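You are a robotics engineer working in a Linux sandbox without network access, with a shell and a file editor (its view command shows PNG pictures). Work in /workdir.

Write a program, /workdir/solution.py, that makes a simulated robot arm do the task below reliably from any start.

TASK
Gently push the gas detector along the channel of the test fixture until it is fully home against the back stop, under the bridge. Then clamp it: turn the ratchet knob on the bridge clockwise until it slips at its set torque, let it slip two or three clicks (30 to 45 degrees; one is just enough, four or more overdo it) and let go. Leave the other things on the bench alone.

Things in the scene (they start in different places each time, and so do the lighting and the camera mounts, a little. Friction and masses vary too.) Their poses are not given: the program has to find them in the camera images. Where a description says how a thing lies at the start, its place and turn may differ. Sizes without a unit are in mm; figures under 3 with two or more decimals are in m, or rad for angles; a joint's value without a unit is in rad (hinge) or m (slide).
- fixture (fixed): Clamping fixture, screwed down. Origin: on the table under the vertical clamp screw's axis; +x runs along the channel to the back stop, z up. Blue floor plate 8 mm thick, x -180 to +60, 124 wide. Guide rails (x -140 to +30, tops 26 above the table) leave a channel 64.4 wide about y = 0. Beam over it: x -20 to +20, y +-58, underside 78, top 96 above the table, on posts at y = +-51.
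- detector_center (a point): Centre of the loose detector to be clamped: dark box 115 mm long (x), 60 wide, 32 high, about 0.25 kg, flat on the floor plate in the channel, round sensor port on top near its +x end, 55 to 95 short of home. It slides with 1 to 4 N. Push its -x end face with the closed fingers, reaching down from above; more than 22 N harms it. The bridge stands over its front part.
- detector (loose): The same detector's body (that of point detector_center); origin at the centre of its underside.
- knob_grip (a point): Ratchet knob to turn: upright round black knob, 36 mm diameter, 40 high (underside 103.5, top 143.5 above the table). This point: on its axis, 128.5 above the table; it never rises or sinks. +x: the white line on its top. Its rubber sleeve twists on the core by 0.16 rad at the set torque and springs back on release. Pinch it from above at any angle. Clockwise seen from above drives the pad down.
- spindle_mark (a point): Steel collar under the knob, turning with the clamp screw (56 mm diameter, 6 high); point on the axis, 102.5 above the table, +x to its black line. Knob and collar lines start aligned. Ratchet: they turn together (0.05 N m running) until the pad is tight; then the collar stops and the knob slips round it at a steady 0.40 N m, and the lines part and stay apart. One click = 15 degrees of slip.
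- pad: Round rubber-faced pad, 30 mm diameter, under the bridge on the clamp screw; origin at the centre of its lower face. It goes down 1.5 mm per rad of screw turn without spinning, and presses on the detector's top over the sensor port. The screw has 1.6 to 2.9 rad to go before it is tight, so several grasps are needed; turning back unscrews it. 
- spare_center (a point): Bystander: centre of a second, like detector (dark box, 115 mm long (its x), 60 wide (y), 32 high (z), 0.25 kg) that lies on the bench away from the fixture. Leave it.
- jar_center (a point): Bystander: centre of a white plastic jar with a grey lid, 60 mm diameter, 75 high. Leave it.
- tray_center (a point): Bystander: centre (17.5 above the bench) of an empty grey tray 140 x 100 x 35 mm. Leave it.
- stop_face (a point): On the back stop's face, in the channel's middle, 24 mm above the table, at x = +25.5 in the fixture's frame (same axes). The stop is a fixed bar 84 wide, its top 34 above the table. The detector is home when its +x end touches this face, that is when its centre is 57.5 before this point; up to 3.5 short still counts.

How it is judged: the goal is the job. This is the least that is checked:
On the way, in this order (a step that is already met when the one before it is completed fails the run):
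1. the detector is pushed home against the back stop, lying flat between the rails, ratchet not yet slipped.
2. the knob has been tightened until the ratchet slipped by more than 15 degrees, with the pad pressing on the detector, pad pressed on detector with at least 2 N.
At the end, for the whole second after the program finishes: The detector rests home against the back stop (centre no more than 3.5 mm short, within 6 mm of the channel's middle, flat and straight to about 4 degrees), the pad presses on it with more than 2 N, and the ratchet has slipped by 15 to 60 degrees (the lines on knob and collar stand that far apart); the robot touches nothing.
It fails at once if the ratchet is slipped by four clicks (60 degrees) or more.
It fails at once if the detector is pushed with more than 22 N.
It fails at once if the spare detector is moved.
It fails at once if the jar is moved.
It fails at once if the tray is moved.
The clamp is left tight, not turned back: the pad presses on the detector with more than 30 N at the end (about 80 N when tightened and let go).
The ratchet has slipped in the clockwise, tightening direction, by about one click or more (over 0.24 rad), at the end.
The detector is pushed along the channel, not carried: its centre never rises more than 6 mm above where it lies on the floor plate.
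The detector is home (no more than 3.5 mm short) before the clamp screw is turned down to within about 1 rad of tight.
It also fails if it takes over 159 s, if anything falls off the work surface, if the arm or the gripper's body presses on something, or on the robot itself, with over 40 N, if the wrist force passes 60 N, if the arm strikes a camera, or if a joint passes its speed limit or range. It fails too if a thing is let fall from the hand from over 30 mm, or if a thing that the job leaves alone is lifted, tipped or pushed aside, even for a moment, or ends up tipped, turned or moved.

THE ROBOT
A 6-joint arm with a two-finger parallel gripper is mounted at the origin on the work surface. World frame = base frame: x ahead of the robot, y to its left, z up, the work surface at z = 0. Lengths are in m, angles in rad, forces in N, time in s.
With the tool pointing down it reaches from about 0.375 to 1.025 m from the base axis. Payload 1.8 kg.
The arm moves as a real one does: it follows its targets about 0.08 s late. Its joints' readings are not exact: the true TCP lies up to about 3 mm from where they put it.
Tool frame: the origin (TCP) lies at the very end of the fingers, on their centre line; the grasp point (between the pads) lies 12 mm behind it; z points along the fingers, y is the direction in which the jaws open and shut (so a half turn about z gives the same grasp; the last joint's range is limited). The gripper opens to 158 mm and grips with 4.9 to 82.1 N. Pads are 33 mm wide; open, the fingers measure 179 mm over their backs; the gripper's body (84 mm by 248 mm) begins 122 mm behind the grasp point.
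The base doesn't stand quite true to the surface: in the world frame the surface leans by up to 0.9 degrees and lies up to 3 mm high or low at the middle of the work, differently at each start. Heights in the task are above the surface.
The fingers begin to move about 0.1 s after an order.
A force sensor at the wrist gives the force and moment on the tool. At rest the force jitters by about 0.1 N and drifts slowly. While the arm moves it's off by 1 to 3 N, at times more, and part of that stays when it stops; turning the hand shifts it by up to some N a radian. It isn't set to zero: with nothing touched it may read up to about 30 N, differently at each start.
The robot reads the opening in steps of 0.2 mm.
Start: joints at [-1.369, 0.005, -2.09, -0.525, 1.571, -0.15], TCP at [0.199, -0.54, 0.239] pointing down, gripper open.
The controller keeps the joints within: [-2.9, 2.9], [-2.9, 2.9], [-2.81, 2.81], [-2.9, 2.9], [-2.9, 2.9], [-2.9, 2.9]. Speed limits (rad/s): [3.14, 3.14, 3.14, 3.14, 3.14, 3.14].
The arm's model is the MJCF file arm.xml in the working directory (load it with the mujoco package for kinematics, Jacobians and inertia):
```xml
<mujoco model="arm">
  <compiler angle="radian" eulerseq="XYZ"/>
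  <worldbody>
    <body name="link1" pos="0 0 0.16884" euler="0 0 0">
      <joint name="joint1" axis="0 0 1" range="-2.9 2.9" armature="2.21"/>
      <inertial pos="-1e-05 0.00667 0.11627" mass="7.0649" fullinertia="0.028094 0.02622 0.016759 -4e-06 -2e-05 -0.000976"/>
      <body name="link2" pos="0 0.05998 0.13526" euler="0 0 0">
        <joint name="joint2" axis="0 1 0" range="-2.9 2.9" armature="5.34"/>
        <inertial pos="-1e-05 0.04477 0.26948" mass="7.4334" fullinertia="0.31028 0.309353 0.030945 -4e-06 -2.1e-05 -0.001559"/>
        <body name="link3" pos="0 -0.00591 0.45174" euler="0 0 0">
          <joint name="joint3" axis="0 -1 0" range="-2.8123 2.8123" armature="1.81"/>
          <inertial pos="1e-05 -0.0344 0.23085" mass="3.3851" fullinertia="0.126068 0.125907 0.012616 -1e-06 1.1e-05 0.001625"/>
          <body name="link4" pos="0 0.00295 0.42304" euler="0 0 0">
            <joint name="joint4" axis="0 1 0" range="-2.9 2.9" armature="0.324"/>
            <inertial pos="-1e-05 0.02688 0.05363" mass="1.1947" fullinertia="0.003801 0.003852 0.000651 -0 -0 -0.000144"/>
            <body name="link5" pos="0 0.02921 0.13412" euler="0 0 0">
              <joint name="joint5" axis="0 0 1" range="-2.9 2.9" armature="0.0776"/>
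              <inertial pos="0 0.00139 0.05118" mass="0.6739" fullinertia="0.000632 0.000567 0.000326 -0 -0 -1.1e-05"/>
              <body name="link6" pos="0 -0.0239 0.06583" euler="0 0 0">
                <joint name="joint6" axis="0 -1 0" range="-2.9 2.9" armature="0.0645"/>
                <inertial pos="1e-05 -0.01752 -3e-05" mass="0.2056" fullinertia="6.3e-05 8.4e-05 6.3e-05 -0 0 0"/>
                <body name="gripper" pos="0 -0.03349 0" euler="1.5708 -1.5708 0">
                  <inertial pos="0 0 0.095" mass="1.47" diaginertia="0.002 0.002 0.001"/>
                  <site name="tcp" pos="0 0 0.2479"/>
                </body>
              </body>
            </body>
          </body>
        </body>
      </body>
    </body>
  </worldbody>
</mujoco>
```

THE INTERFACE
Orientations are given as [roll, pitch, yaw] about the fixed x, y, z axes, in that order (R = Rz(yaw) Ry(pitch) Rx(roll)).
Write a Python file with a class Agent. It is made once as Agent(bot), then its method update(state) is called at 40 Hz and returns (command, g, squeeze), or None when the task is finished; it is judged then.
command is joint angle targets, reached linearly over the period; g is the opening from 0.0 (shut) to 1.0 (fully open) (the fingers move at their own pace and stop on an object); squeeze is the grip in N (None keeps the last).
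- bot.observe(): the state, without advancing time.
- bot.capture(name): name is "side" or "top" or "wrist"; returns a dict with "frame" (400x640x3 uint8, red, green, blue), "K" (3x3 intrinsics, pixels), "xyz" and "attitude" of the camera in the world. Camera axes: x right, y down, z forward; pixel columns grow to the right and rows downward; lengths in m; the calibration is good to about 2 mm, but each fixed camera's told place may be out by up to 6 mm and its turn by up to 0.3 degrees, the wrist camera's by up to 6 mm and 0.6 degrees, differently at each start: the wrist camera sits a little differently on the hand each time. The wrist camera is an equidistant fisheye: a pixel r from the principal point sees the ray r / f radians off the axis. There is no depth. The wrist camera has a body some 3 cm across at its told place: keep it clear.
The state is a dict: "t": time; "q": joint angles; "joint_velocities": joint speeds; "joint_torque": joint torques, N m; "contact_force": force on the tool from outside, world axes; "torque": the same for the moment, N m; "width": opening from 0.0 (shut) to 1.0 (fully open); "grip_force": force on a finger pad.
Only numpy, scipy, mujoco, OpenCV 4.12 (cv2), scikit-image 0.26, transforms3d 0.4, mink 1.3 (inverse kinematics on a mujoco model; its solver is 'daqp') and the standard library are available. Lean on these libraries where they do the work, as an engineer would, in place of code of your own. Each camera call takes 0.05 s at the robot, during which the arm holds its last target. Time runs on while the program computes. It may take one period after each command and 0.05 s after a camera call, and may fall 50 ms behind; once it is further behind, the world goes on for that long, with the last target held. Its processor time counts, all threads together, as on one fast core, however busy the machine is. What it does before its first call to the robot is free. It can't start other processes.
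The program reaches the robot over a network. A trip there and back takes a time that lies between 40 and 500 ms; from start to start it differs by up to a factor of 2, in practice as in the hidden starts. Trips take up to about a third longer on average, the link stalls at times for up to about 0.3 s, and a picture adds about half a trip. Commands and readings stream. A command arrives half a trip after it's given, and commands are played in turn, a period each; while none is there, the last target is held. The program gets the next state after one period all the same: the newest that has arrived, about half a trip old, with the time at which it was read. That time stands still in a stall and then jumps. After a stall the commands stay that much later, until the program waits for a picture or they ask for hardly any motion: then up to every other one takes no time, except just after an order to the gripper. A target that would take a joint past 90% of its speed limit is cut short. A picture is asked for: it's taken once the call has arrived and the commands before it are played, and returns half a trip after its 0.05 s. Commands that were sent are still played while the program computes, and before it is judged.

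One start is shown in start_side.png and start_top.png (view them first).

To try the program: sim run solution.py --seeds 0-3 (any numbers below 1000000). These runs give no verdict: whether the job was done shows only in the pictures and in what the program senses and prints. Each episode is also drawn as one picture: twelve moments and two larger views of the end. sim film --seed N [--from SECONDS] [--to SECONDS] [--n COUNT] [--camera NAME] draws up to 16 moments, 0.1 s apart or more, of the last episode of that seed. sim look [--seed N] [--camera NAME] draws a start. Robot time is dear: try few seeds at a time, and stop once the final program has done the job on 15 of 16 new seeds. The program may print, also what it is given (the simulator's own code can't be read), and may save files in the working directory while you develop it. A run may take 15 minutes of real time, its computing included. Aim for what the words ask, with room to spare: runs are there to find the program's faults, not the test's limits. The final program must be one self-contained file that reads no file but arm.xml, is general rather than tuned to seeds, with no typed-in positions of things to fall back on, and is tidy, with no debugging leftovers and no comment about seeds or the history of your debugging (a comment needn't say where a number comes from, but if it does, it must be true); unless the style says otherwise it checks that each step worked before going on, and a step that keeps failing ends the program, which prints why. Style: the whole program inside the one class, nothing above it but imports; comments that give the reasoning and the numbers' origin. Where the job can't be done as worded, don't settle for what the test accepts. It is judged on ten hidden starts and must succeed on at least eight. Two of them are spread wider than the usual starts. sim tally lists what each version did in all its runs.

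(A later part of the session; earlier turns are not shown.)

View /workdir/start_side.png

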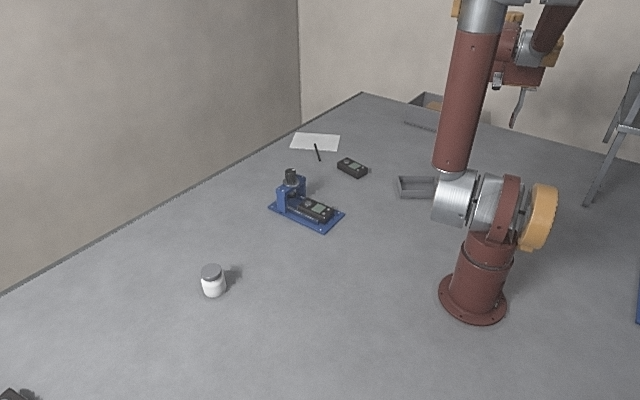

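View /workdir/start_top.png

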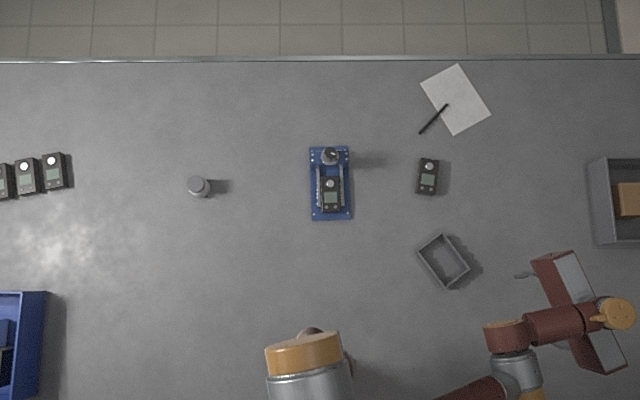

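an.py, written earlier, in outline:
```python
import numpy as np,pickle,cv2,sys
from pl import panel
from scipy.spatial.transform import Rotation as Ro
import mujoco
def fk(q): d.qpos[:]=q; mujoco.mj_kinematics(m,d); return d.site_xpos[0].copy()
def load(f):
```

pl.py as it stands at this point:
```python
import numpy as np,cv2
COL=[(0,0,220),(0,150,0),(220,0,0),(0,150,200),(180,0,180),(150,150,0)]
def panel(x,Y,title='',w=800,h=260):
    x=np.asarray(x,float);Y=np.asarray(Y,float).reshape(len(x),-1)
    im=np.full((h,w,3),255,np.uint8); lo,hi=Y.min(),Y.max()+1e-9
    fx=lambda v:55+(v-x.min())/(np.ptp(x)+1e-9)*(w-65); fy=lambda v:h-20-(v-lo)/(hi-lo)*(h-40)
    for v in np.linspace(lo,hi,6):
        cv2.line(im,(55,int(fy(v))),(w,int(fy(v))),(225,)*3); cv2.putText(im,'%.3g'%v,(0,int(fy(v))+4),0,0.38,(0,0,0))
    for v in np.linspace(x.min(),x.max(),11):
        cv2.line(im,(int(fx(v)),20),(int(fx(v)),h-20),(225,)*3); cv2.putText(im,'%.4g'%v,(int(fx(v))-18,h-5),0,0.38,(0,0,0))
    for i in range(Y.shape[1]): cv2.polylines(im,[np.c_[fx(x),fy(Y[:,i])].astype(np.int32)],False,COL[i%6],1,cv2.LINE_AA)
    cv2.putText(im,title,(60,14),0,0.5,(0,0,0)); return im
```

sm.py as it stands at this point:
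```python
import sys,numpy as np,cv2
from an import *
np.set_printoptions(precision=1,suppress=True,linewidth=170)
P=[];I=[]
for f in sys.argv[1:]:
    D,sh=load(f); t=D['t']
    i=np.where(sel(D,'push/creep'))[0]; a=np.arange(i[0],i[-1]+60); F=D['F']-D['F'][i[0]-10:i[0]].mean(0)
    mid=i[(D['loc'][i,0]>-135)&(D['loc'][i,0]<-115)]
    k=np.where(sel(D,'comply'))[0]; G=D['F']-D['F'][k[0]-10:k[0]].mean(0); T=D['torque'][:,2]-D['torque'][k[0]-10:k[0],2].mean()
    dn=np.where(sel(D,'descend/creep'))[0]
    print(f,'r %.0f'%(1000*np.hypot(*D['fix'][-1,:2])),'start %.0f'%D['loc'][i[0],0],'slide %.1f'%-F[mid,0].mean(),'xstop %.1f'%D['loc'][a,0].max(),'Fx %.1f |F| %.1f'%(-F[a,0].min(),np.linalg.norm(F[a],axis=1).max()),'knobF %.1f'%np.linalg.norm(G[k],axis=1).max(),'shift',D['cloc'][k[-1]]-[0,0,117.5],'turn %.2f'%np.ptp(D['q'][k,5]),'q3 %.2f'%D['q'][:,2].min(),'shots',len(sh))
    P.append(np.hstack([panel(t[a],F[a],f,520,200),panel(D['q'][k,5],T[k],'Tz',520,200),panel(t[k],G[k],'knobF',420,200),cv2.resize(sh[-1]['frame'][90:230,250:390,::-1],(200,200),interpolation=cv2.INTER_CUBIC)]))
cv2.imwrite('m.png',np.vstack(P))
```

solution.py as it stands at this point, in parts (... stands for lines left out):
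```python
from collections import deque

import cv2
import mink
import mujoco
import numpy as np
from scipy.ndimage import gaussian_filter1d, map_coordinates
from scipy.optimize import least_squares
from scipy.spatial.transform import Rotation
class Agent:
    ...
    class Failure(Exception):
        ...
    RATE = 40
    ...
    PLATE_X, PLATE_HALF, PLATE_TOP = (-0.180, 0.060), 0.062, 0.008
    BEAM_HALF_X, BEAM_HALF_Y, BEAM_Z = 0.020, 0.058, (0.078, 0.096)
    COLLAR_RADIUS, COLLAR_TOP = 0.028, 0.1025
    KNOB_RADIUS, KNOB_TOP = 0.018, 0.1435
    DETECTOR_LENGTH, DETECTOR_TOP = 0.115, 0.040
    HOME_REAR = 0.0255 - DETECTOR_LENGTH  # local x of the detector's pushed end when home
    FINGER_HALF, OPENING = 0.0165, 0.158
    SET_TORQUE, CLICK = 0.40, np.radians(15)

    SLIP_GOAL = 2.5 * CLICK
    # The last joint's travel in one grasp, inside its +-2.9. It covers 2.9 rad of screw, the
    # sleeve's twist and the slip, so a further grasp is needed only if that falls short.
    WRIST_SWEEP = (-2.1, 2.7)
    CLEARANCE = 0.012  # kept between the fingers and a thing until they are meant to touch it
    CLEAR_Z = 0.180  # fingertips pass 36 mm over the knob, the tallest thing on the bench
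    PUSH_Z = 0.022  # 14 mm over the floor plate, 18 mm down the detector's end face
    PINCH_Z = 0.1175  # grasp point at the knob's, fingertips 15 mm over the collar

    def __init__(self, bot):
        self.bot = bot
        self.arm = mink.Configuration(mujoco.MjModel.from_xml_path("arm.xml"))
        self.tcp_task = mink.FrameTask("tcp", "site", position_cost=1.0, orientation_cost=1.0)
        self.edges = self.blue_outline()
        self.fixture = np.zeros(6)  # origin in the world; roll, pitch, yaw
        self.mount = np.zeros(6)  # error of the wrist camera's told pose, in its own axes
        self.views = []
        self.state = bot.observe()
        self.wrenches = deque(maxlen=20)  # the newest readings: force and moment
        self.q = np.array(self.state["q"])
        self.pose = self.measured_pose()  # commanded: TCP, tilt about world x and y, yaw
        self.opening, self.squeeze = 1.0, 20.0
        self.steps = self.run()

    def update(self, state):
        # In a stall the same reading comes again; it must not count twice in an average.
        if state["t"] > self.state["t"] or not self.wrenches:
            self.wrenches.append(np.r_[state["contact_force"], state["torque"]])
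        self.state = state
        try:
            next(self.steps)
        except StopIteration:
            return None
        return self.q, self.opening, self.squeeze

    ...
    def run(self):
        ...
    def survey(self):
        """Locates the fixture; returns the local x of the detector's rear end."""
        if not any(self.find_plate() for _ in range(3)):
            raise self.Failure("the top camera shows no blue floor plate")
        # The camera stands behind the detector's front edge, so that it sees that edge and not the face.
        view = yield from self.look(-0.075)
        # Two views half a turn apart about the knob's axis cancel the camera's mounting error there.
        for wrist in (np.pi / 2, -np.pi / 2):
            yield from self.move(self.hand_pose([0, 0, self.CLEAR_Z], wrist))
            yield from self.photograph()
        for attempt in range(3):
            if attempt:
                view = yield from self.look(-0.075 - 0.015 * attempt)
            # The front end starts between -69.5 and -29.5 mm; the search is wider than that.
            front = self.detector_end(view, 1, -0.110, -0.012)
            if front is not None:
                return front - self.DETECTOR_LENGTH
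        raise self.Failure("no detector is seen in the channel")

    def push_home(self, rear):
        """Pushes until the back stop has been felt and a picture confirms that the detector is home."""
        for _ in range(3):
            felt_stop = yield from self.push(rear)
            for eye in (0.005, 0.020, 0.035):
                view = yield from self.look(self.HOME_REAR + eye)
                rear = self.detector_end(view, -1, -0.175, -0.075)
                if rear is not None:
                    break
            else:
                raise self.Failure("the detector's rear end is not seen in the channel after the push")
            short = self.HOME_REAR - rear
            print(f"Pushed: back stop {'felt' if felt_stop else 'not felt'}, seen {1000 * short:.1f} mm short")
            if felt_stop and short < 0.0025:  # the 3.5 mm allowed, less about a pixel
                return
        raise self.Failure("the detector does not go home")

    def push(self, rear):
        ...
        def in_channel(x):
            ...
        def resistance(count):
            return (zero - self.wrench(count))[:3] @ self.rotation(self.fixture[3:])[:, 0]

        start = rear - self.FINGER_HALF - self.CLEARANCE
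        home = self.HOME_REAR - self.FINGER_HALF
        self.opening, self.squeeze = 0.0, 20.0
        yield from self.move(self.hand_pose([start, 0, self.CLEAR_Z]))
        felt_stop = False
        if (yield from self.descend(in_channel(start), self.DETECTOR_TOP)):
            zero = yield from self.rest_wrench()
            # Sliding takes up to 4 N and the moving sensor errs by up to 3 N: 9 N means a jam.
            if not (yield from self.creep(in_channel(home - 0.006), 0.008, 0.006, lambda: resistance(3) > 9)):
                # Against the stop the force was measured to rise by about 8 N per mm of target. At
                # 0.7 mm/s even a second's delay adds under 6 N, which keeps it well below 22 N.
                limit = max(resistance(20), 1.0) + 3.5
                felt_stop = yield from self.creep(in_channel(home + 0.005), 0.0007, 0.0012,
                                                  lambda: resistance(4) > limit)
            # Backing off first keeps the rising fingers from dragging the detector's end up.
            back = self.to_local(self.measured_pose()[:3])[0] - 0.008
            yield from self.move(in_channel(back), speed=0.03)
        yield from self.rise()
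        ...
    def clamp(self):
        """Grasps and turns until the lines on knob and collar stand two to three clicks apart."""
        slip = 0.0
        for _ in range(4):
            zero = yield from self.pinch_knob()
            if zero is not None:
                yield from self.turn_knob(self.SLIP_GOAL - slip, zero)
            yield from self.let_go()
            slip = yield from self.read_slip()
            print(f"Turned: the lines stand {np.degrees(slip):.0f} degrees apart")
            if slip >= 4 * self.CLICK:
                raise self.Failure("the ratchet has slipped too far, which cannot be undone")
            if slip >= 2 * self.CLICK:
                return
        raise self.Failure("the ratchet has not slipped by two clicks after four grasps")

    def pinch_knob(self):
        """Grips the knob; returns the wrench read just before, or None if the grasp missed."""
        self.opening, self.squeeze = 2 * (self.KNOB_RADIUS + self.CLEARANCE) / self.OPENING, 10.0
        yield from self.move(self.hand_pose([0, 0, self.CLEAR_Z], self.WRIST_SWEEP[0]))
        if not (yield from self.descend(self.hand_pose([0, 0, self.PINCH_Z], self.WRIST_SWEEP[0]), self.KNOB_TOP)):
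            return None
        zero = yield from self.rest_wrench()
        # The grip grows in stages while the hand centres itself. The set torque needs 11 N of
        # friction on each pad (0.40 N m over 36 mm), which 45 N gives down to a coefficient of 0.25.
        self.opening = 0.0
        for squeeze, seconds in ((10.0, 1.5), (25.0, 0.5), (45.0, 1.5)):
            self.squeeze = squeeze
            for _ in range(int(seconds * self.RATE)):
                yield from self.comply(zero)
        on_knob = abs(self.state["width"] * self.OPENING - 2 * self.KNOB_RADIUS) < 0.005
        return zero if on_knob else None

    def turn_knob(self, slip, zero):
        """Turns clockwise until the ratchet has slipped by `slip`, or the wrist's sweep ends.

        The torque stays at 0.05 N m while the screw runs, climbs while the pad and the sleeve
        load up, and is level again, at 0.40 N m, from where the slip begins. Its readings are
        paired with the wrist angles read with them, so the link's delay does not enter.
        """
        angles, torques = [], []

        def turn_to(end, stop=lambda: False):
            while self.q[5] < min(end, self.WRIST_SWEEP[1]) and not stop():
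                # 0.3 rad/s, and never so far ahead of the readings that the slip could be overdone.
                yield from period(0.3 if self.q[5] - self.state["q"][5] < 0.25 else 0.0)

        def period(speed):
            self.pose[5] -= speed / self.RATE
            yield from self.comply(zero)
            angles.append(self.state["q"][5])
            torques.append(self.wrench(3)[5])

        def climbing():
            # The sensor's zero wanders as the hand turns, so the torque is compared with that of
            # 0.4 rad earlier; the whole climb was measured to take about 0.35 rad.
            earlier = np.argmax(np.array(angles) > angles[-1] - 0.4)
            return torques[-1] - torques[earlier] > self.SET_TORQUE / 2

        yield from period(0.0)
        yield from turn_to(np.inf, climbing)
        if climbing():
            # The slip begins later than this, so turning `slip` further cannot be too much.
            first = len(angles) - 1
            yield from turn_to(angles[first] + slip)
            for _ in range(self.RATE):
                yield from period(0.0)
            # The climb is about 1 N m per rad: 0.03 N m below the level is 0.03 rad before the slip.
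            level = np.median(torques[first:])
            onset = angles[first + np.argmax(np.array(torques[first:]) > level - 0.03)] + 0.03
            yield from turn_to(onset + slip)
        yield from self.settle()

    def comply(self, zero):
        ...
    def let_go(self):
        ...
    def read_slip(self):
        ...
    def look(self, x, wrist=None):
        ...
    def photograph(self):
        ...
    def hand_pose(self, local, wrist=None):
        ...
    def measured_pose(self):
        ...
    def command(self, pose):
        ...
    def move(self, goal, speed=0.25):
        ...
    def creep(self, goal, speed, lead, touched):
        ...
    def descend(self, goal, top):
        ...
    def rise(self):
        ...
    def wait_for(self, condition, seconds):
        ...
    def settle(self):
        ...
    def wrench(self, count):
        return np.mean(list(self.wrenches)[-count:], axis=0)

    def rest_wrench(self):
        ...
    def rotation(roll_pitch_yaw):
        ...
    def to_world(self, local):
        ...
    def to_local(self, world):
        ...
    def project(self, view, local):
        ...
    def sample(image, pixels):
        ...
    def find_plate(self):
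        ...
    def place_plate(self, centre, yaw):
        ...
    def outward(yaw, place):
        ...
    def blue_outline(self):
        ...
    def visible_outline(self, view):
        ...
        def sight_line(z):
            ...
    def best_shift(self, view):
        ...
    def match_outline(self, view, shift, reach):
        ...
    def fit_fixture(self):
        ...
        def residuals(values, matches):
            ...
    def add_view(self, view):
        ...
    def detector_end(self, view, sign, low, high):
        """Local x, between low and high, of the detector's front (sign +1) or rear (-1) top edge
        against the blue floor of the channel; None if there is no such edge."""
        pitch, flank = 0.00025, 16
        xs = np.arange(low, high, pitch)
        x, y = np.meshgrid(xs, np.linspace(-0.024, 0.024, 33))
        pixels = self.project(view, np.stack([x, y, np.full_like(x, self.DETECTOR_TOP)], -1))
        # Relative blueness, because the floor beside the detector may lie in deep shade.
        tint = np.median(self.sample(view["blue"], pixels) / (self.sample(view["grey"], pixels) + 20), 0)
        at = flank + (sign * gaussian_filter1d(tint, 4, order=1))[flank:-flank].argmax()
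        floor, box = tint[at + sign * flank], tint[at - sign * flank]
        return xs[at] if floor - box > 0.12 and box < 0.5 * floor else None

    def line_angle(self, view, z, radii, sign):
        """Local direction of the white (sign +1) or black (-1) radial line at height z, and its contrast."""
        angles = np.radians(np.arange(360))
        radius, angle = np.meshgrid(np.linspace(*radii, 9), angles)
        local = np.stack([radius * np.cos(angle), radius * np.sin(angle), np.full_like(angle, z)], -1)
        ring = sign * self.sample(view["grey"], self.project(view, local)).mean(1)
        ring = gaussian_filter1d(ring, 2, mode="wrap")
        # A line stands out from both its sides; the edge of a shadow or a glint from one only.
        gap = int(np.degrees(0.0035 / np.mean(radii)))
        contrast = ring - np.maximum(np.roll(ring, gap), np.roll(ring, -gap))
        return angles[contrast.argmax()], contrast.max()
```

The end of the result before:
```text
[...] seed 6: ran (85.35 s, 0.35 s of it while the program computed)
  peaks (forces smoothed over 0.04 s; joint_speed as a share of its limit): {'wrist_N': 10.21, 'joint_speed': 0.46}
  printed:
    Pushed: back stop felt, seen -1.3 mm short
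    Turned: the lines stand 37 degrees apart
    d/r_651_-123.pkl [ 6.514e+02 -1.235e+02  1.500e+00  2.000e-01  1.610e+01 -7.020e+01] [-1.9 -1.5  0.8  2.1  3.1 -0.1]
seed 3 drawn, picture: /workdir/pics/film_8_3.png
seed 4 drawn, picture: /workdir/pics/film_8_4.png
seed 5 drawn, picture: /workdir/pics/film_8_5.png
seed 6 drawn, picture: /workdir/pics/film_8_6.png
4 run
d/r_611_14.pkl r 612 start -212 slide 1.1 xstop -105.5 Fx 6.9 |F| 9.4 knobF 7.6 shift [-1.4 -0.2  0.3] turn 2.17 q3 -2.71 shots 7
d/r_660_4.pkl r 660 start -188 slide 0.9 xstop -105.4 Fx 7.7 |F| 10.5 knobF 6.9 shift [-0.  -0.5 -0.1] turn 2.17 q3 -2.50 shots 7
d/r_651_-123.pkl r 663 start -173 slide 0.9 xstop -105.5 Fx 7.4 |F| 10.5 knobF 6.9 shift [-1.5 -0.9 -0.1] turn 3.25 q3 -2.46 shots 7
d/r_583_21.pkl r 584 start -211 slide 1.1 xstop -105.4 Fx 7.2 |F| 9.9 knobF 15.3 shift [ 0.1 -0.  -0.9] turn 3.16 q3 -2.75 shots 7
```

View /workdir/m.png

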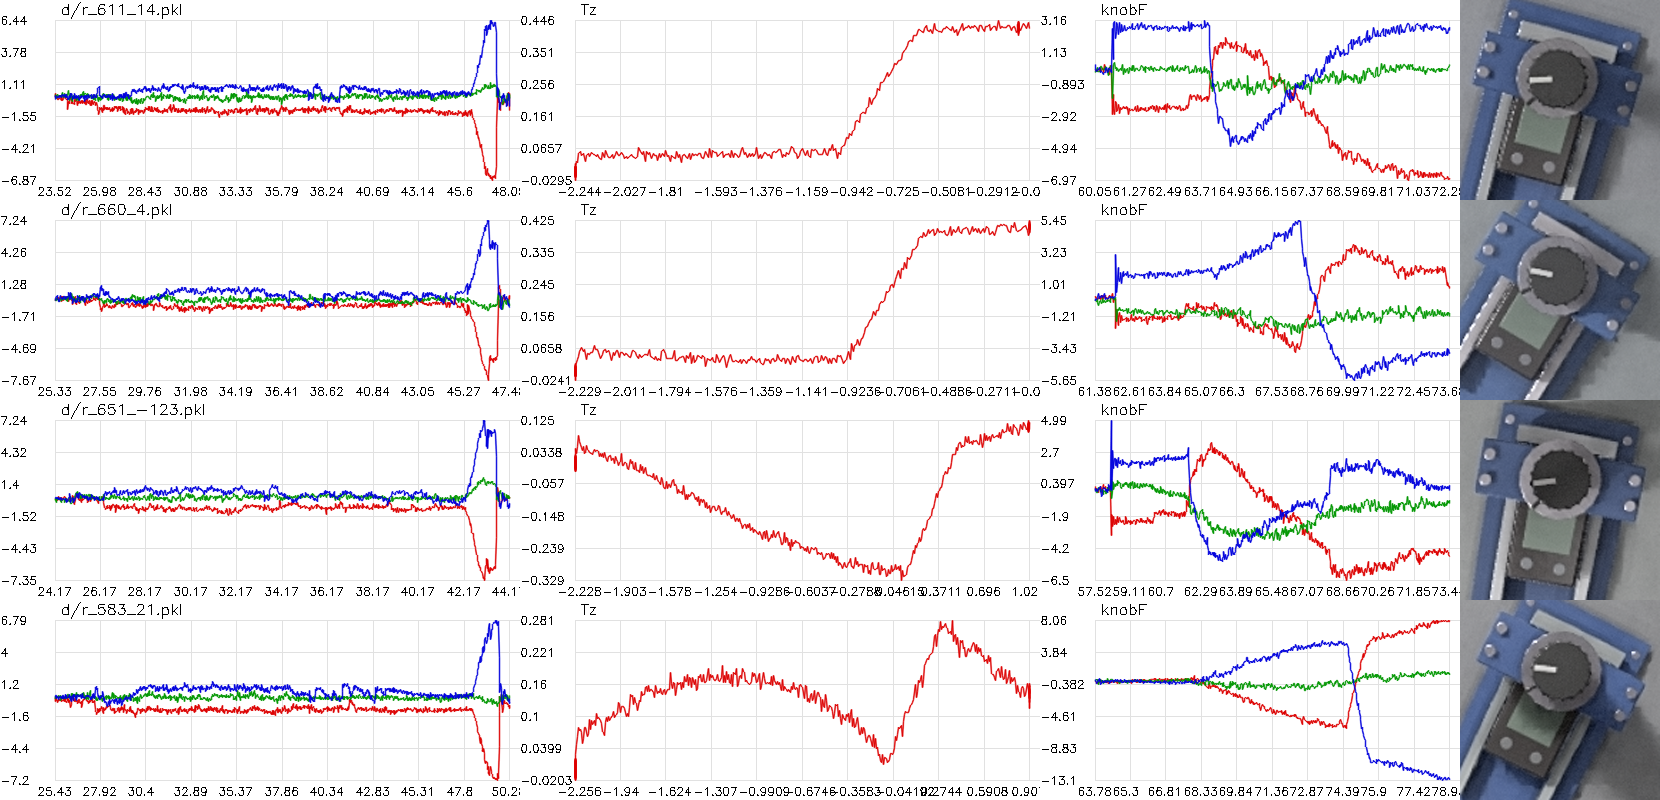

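```bash
cd /workdir; cat > dr.py <<'E'
import sys
from an import *
from pl import COL
rows=[]
for f in sys.argv[1:]:
    D,sh=load(f); W=np.c_[D['contact_force'],D['torque']]; r=[]
    for c in (5,0,1,2):
        im=np.full((300,450,3),255,np.uint8); lo,hi=np.percentile(W[200:,c],[0.2,99.8])
        for j,k in enumerate(['survey/move','pinch_knob/move','turn_knob','read_slip','push_home/push/move']):
            for i in np.where(sel(D,k))[0]: cv2.circle(im,(int(225+D['q'][i,5]*85),int(290-280*(W[i,c]-lo)/(hi-lo))),1,COL[j],-1)
        cv2.putText(im,'%s c%d %.2f..%.2f'%(f,c,lo,hi),(5,15),0,0.5,(0,0,0)); r.append(im)
    rows.append(np.hstack(r))
cv2.imwrite('m.png',np.vstack(rows))
E
python dr.py $(ls -tr d/r_*)
```

View /workdir/m.png

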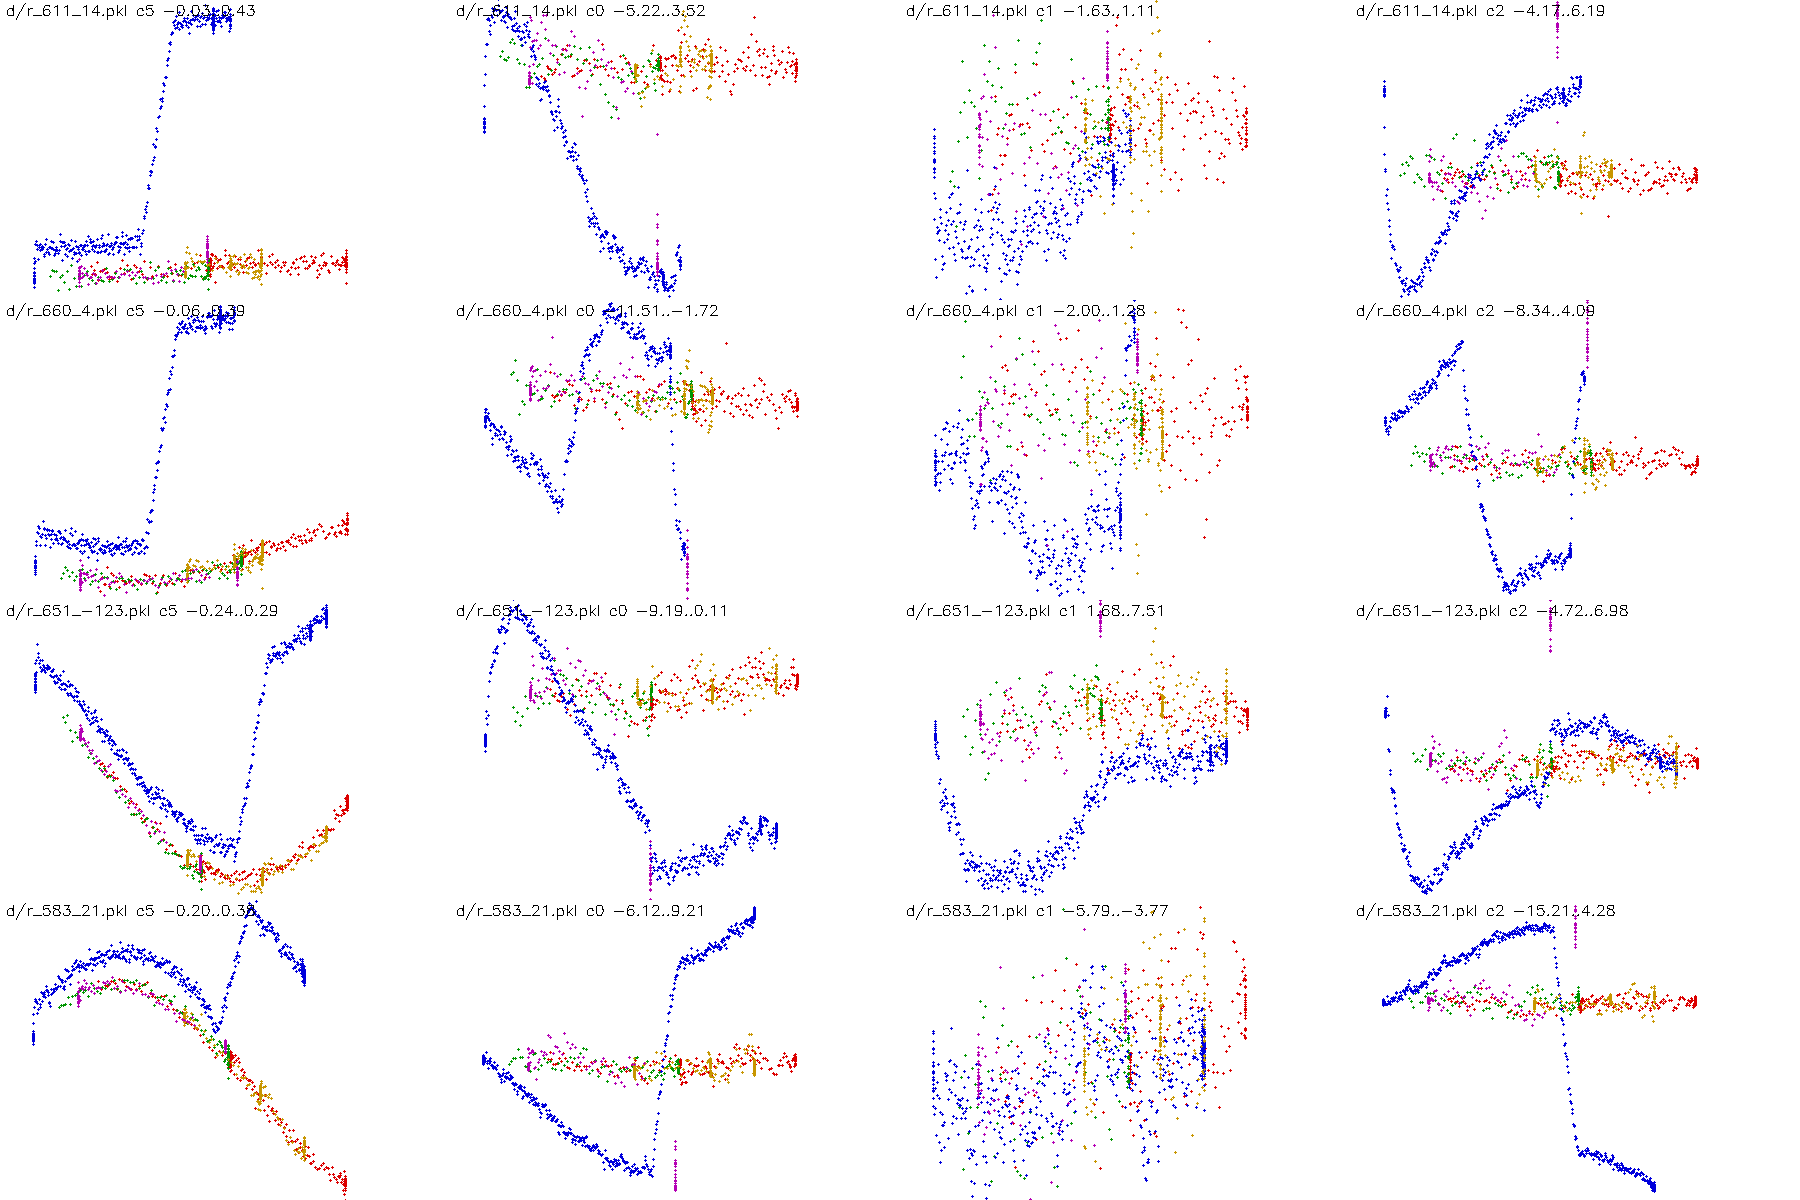

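```bash
cd /workdir; cat > te.py <<'E'
import sys,glob
from an import *
from solution import Agent
from scipy.ndimage import gaussian_filter1d as gf
rows=[]
for f in sorted(glob.glob('d/r_*')):
    D,sh=load(f); A=Agent.__new__(Agent); A.fixture=D['fix'][-1];A.mount=D['mount'][-1]
    r=[]
    for v,lo,hi,sg in ((sh[4],-0.1,-0.08,-1),(sh[1],-0.08,-0.02,1)):
        fr=v['frame'].astype('f'); blue=fr[...,2]-fr[...,:2].mean(2); grey=fr.mean(2)
        xs=np.arange(lo,hi,0.00025); x,y=np.meshgrid(xs,np.linspace(-.024,.024,33)); px=A.project(v,np.stack([x,y,x*0+.04],-1))
        b=A.sample(blue,px);g=A.sample(grey,px); t=np.median(b/(g+20),0); b=np.median(b,0); g=np.median(g,0)
        print(f,[round(1000*xs[(sg*gf(p,4,order=1)).argmax()],1) for p in (t,b)],end=' ')
        r.append(panel(xs*1000,np.c_[t*100,b,g],f,700,220))
    print(); rows.append(np.hstack(r))
cv2.imwrite('m.png',np.vstack(rows))
E
python te.py
```

View /workdir/m.png

```text
d/r_583_21.pkl [np.float64(-89.8), np.float64(-89.5)] d/r_583_21.pkl [np.float64(-67.0), np.float64(-67.7)] 
d/r_611_14.pkl [np.float64(-87.5), np.float64(-89.2)] d/r_611_14.pkl [np.float64(-68.0), np.float64(-66.5)] 
d/r_651_-123.pkl [np.float64(-88.2), np.float64(-89.2)] d/r_651_-123.pkl [np.float64(-29.2), np.float64(-30.0)] 
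d/r_660_4.pkl [np.float64(-87.2), np.float64(-89.0)] d/r_660_4.pkl [np.float64(-44.5), np.float64(-45.0)]
```

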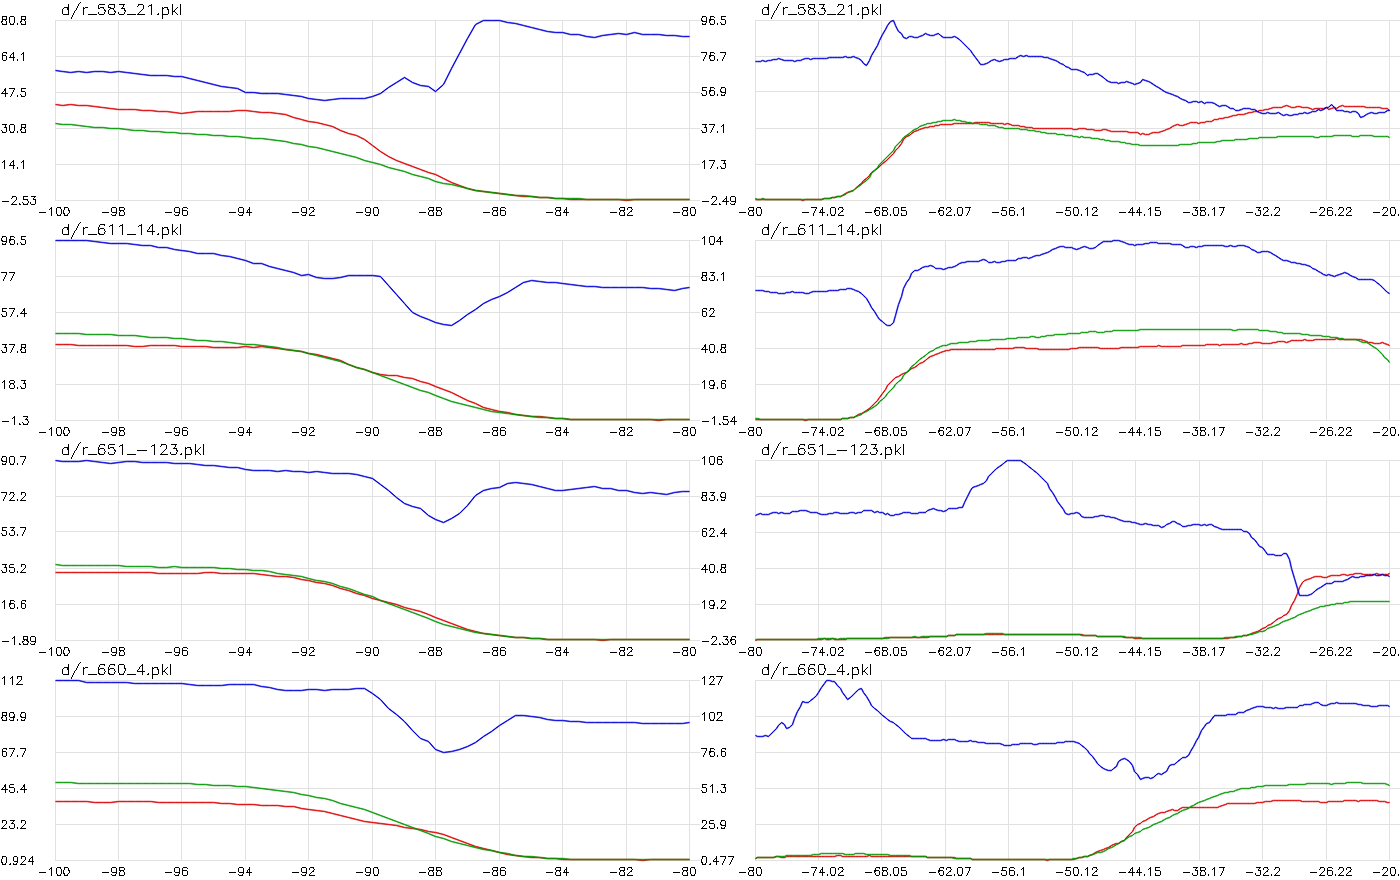

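```bash
cd /workdir; python - <<'E'
s=open('solution.py').read()
def rep(a,b):
    global s
    assert s.count(a)==1,a
    s=s.replace(a,b)
def between(a,b,new):
    global s
    i=s.index(a); j=s.index(b,i); s=s[:i]+new+s[j:]
rep("from collections import deque\n\n","")
rep("        self.wrenches = deque(maxlen=20)  # the newest readings: force and moment\n",
"""        self.readings = []  # rows: wrist angle, force, moment
        self.drift = np.zeros((1, 6))  # the force sensor's zero, as a polynomial in the wrist angle
""")
rep("""or not self.wrenches:
            self.wrenches.append(np.r_[state["contact_force"], state["torque"]])""",
"""or not self.readings:
            self.readings.append(np.r_[state["q"][5], state["contact_force"], state["torque"]])""")
rep("""        return np.mean(list(self.wrenches)[-count:], axis=0)
""",'''        """Mean force and moment of the last `count` readings, less the drift with the wrist angle."""
        rows = np.array(self.readings[-count:])
        return (rows[:, 1:] - np.polyval(self.drift, rows[:, :1])).mean(0)
''')
rep("WRIST_SWEEP = (-2.1, 2.7)","WRIST_SWEEP = (-2.1, 2.4)")
between("            # The front end starts between","        raise self.Failure(\"no detector",'''            # Either end may be hidden: the front by the bridge, the rear by overhanging the plate.
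            # Starting too far back does no harm, so the farther of the two estimates is taken.
            front = self.detector_end(view, 1, -0.110, -0.012)
            rear = self.detector_end(view, -1, *self.REAR_RANGE)
            rears = [x - length for x, length in ((front, self.DETECTOR_LENGTH), (rear, 0)) if x is not None]
            if rears:
                return min(rears)
''')
rep("self.detector_end(view, -1, -0.175, -0.075)","self.detector_end(view, -1, *self.REAR_RANGE)")
rep("    CLEARANCE = 0.012","    REAR_RANGE = (-0.175, -0.075)  # where the detector's rear end can show against the plate\n    CLEARANCE = 0.012")
rep('''        slip = 0.0
        for _ in range(4):''','''        yield from self.learn_drift()
        slip = 0.0
        for _ in range(4):''')
rep('''    def pinch_knob(self):''','''    def learn_drift(self):
        """Winds the wrist back in the air over the knob and learns how the sensor's zero follows it.

        The moment's zero was seen to wander by more than the set torque over such a sweep, but
        smoothly and the same way each time.
        """
        yield from self.move(self.hand_pose([0, 0, self.CLEAR_Z], self.WRIST_SWEEP[1] + 0.3))
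        yield from self.settle()
        first = len(self.readings)
        yield from self.move(self.hand_pose([0, 0, self.CLEAR_Z], self.WRIST_SWEEP[0]))
        yield from self.settle()
        rows = np.array(self.readings[first:])
        self.drift = np.polyfit(rows[:, 0], rows[:, 1:], 6)

    def pinch_knob(self):''')
rep("torques.append(self.wrench(3)[5])","torques.append((self.wrench(3) - zero)[5])")
between("        def climbing():","        yield from period(0.0)",'''        def climbing():
            return torques[-1] > 0.225  # midway between the running and the set torque

''')
rep("    SET_TORQUE, CLICK = 0.40, np.radians(15)","    CLICK = np.radians(15)")
rep("# The climb is about 1 N m per rad:","# The climb was measured at about 1 N m per rad:")
between("        pitch, flank = 0.00025, 16","    def line_angle",'''        pitch, flank = 0.00025, 20  # m between samples; samples from the edge to its flanks
        xs = np.arange(low, high, pitch)
        x, y = np.meshgrid(xs, np.linspace(-0.024, 0.024, 33))
        pixels = self.project(view, np.stack([x, y, np.full_like(x, self.DETECTOR_TOP)], -1))
        blue, grey = (np.median(self.sample(view[name], pixels), 0) for name in ("blue", "grey"))
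        # Blueness relative to brightness picks the edge, because the floor may lie in deep shade
        # (the floor was seen at 0.3 to 0.5). Plain blueness then places it, unswayed by dark seams.
        tint = blue / (grey + 20)
        at = flank + (sign * gaussian_filter1d(tint, 4, order=1))[flank:-flank].argmax()
        floor, box = tint[at + sign * flank], tint[at - sign * flank]
        if floor < 0.12 or box > 0.5 * floor:
            return None
        near = slice(at - flank, at + flank)
        return xs[near][(sign * gaussian_filter1d(blue, 4, order=1))[near].argmax()]

''')
rep('''            # Backing off first keeps the rising fingers from dragging the detector's end up.
            back = self.to_local(self.measured_pose()[:3])[0] - 0.008
            yield from self.move(in_channel(back), speed=0.03)
''','''            # Backing off first keeps the rising fingers from dragging the detector's end up.
            reached = self.to_local(self.measured_pose()[:3])[0]
            yield from self.move(in_channel(reached - 0.008), speed=0.03)
''')
rep('''print(f"Pushed: back stop {'felt' if felt_stop else 'not felt'}, seen {1000 * short:.1f} mm short")''',
'''print(f"Pushed: back stop {'felt' if felt_stop else 'not felt'}, gap seen {1000 * short:.1f} mm")''')
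open('solution.py','w').write(s)
s=open('sm.py').read()
s=s.replace("; T=D['torque'][:,2]-D['torque'][k[0]-10:k[0],2].mean()","; T=D['torque'][:,2]-np.polyval(D['drift'][-1],D['q'][:,5]); T-=T[k[0]-10:k[0]].mean()")
open('sm.py','w').write(s)
s=open('wrap.txt').read()
s=s.replace("mount=s.mount.copy(),","mount=s.mount.copy(),drift=np.r_[np.zeros(7-len(s.drift)),s.drift[:,5]],").replace("print(f,np.round(s.fixture*1000,1),np.round(s.mount*1000,1))","print(f)")
open('wrap.txt','w').write(s)
E
mkdir -p old; mv d/r_* old/; cat solution.py wrap.txt > dev.py; sim run dev.py --seeds 5,7,8,9 | grep -v drawn; python sm.py $(ls -tr d/r_*)
```

View /workdir/m.png

```text
seed 5: ran (97.77 s, 0.89 s of it while the program computed)
  peaks (forces smoothed over 0.04 s; joint_speed as a share of its limit): {'wrist_N': 11.66, 'joint_speed': 0.48}
  printed:
    Pushed: back stop felt, gap seen -0.0 mm
    Turned: the lines stand 38 degrees apart
    d/r_583_21.pkl
seed 7: ran (96.88 s, 1.21 s of it while the program computed)
  peaks (forces smoothed over 0.04 s; joint_speed as a share of its limit): {'wrist_N': 10.09, 'joint_speed': 0.48}
  printed:
    Pushed: back stop felt, gap seen -0.3 mm
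    Turned: the lines stand 36 degrees apart
    d/r_637_181.pkl
seed 8: ran (91.92 s, 1.34 s of it while the program computed)
  peaks (forces smoothed over 0.04 s; joint_speed as a share of its limit): {'wrist_N': 8.68, 'joint_speed': 0.48}
  printed:
    Pushed: back stop felt, gap seen -0.3 mm
    Turned: the lines stand 36 degrees apart
    d/r_554_73.pkl
seed 9: ran (90.42 s, 1.18 s of it while the program computed)
  peaks (forces smoothed over 0.04 s; joint_speed as a share of its limit): {'wrist_N': 10.52, 'joint_speed': 0.48}
  printed:
    Pushed: back stop felt, gap seen 0.2 mm
    Turned: the lines stand 37 degrees apart
    d/r_683_-45.pkl
4 run
d/r_683_-45.pkl r 685 start -185 slide 1.6 xstop -105.4 Fx 8.0 |F| 11.3 knobF 4.8 shift [-0.1 -0.  -0.5] turn 2.38 q3 -2.43 shots 7
d/r_554_73.pkl r 559 start -179 slide 0.8 xstop -105.4 Fx 6.7 |F| 9.4 knobF 9.6 shift [-1.5 -0.3  1.4] turn 3.23 q3 -2.74 shots 7
d/r_637_181.pkl r 662 start -196 slide 0.7 xstop -105.5 Fx 7.3 |F| 10.1 knobF 7.5 shift [-1.  -0.7 -0.8] turn 3.17 q3 -2.52 shots 7
d/r_583_21.pkl r 584 start -211 slide 0.9 xstop -105.4 Fx 7.1 |F| 9.8 knobF 12.1 shift [ 0.  -0.1 -0.6] turn 3.05 q3 -2.76 shots 7
```

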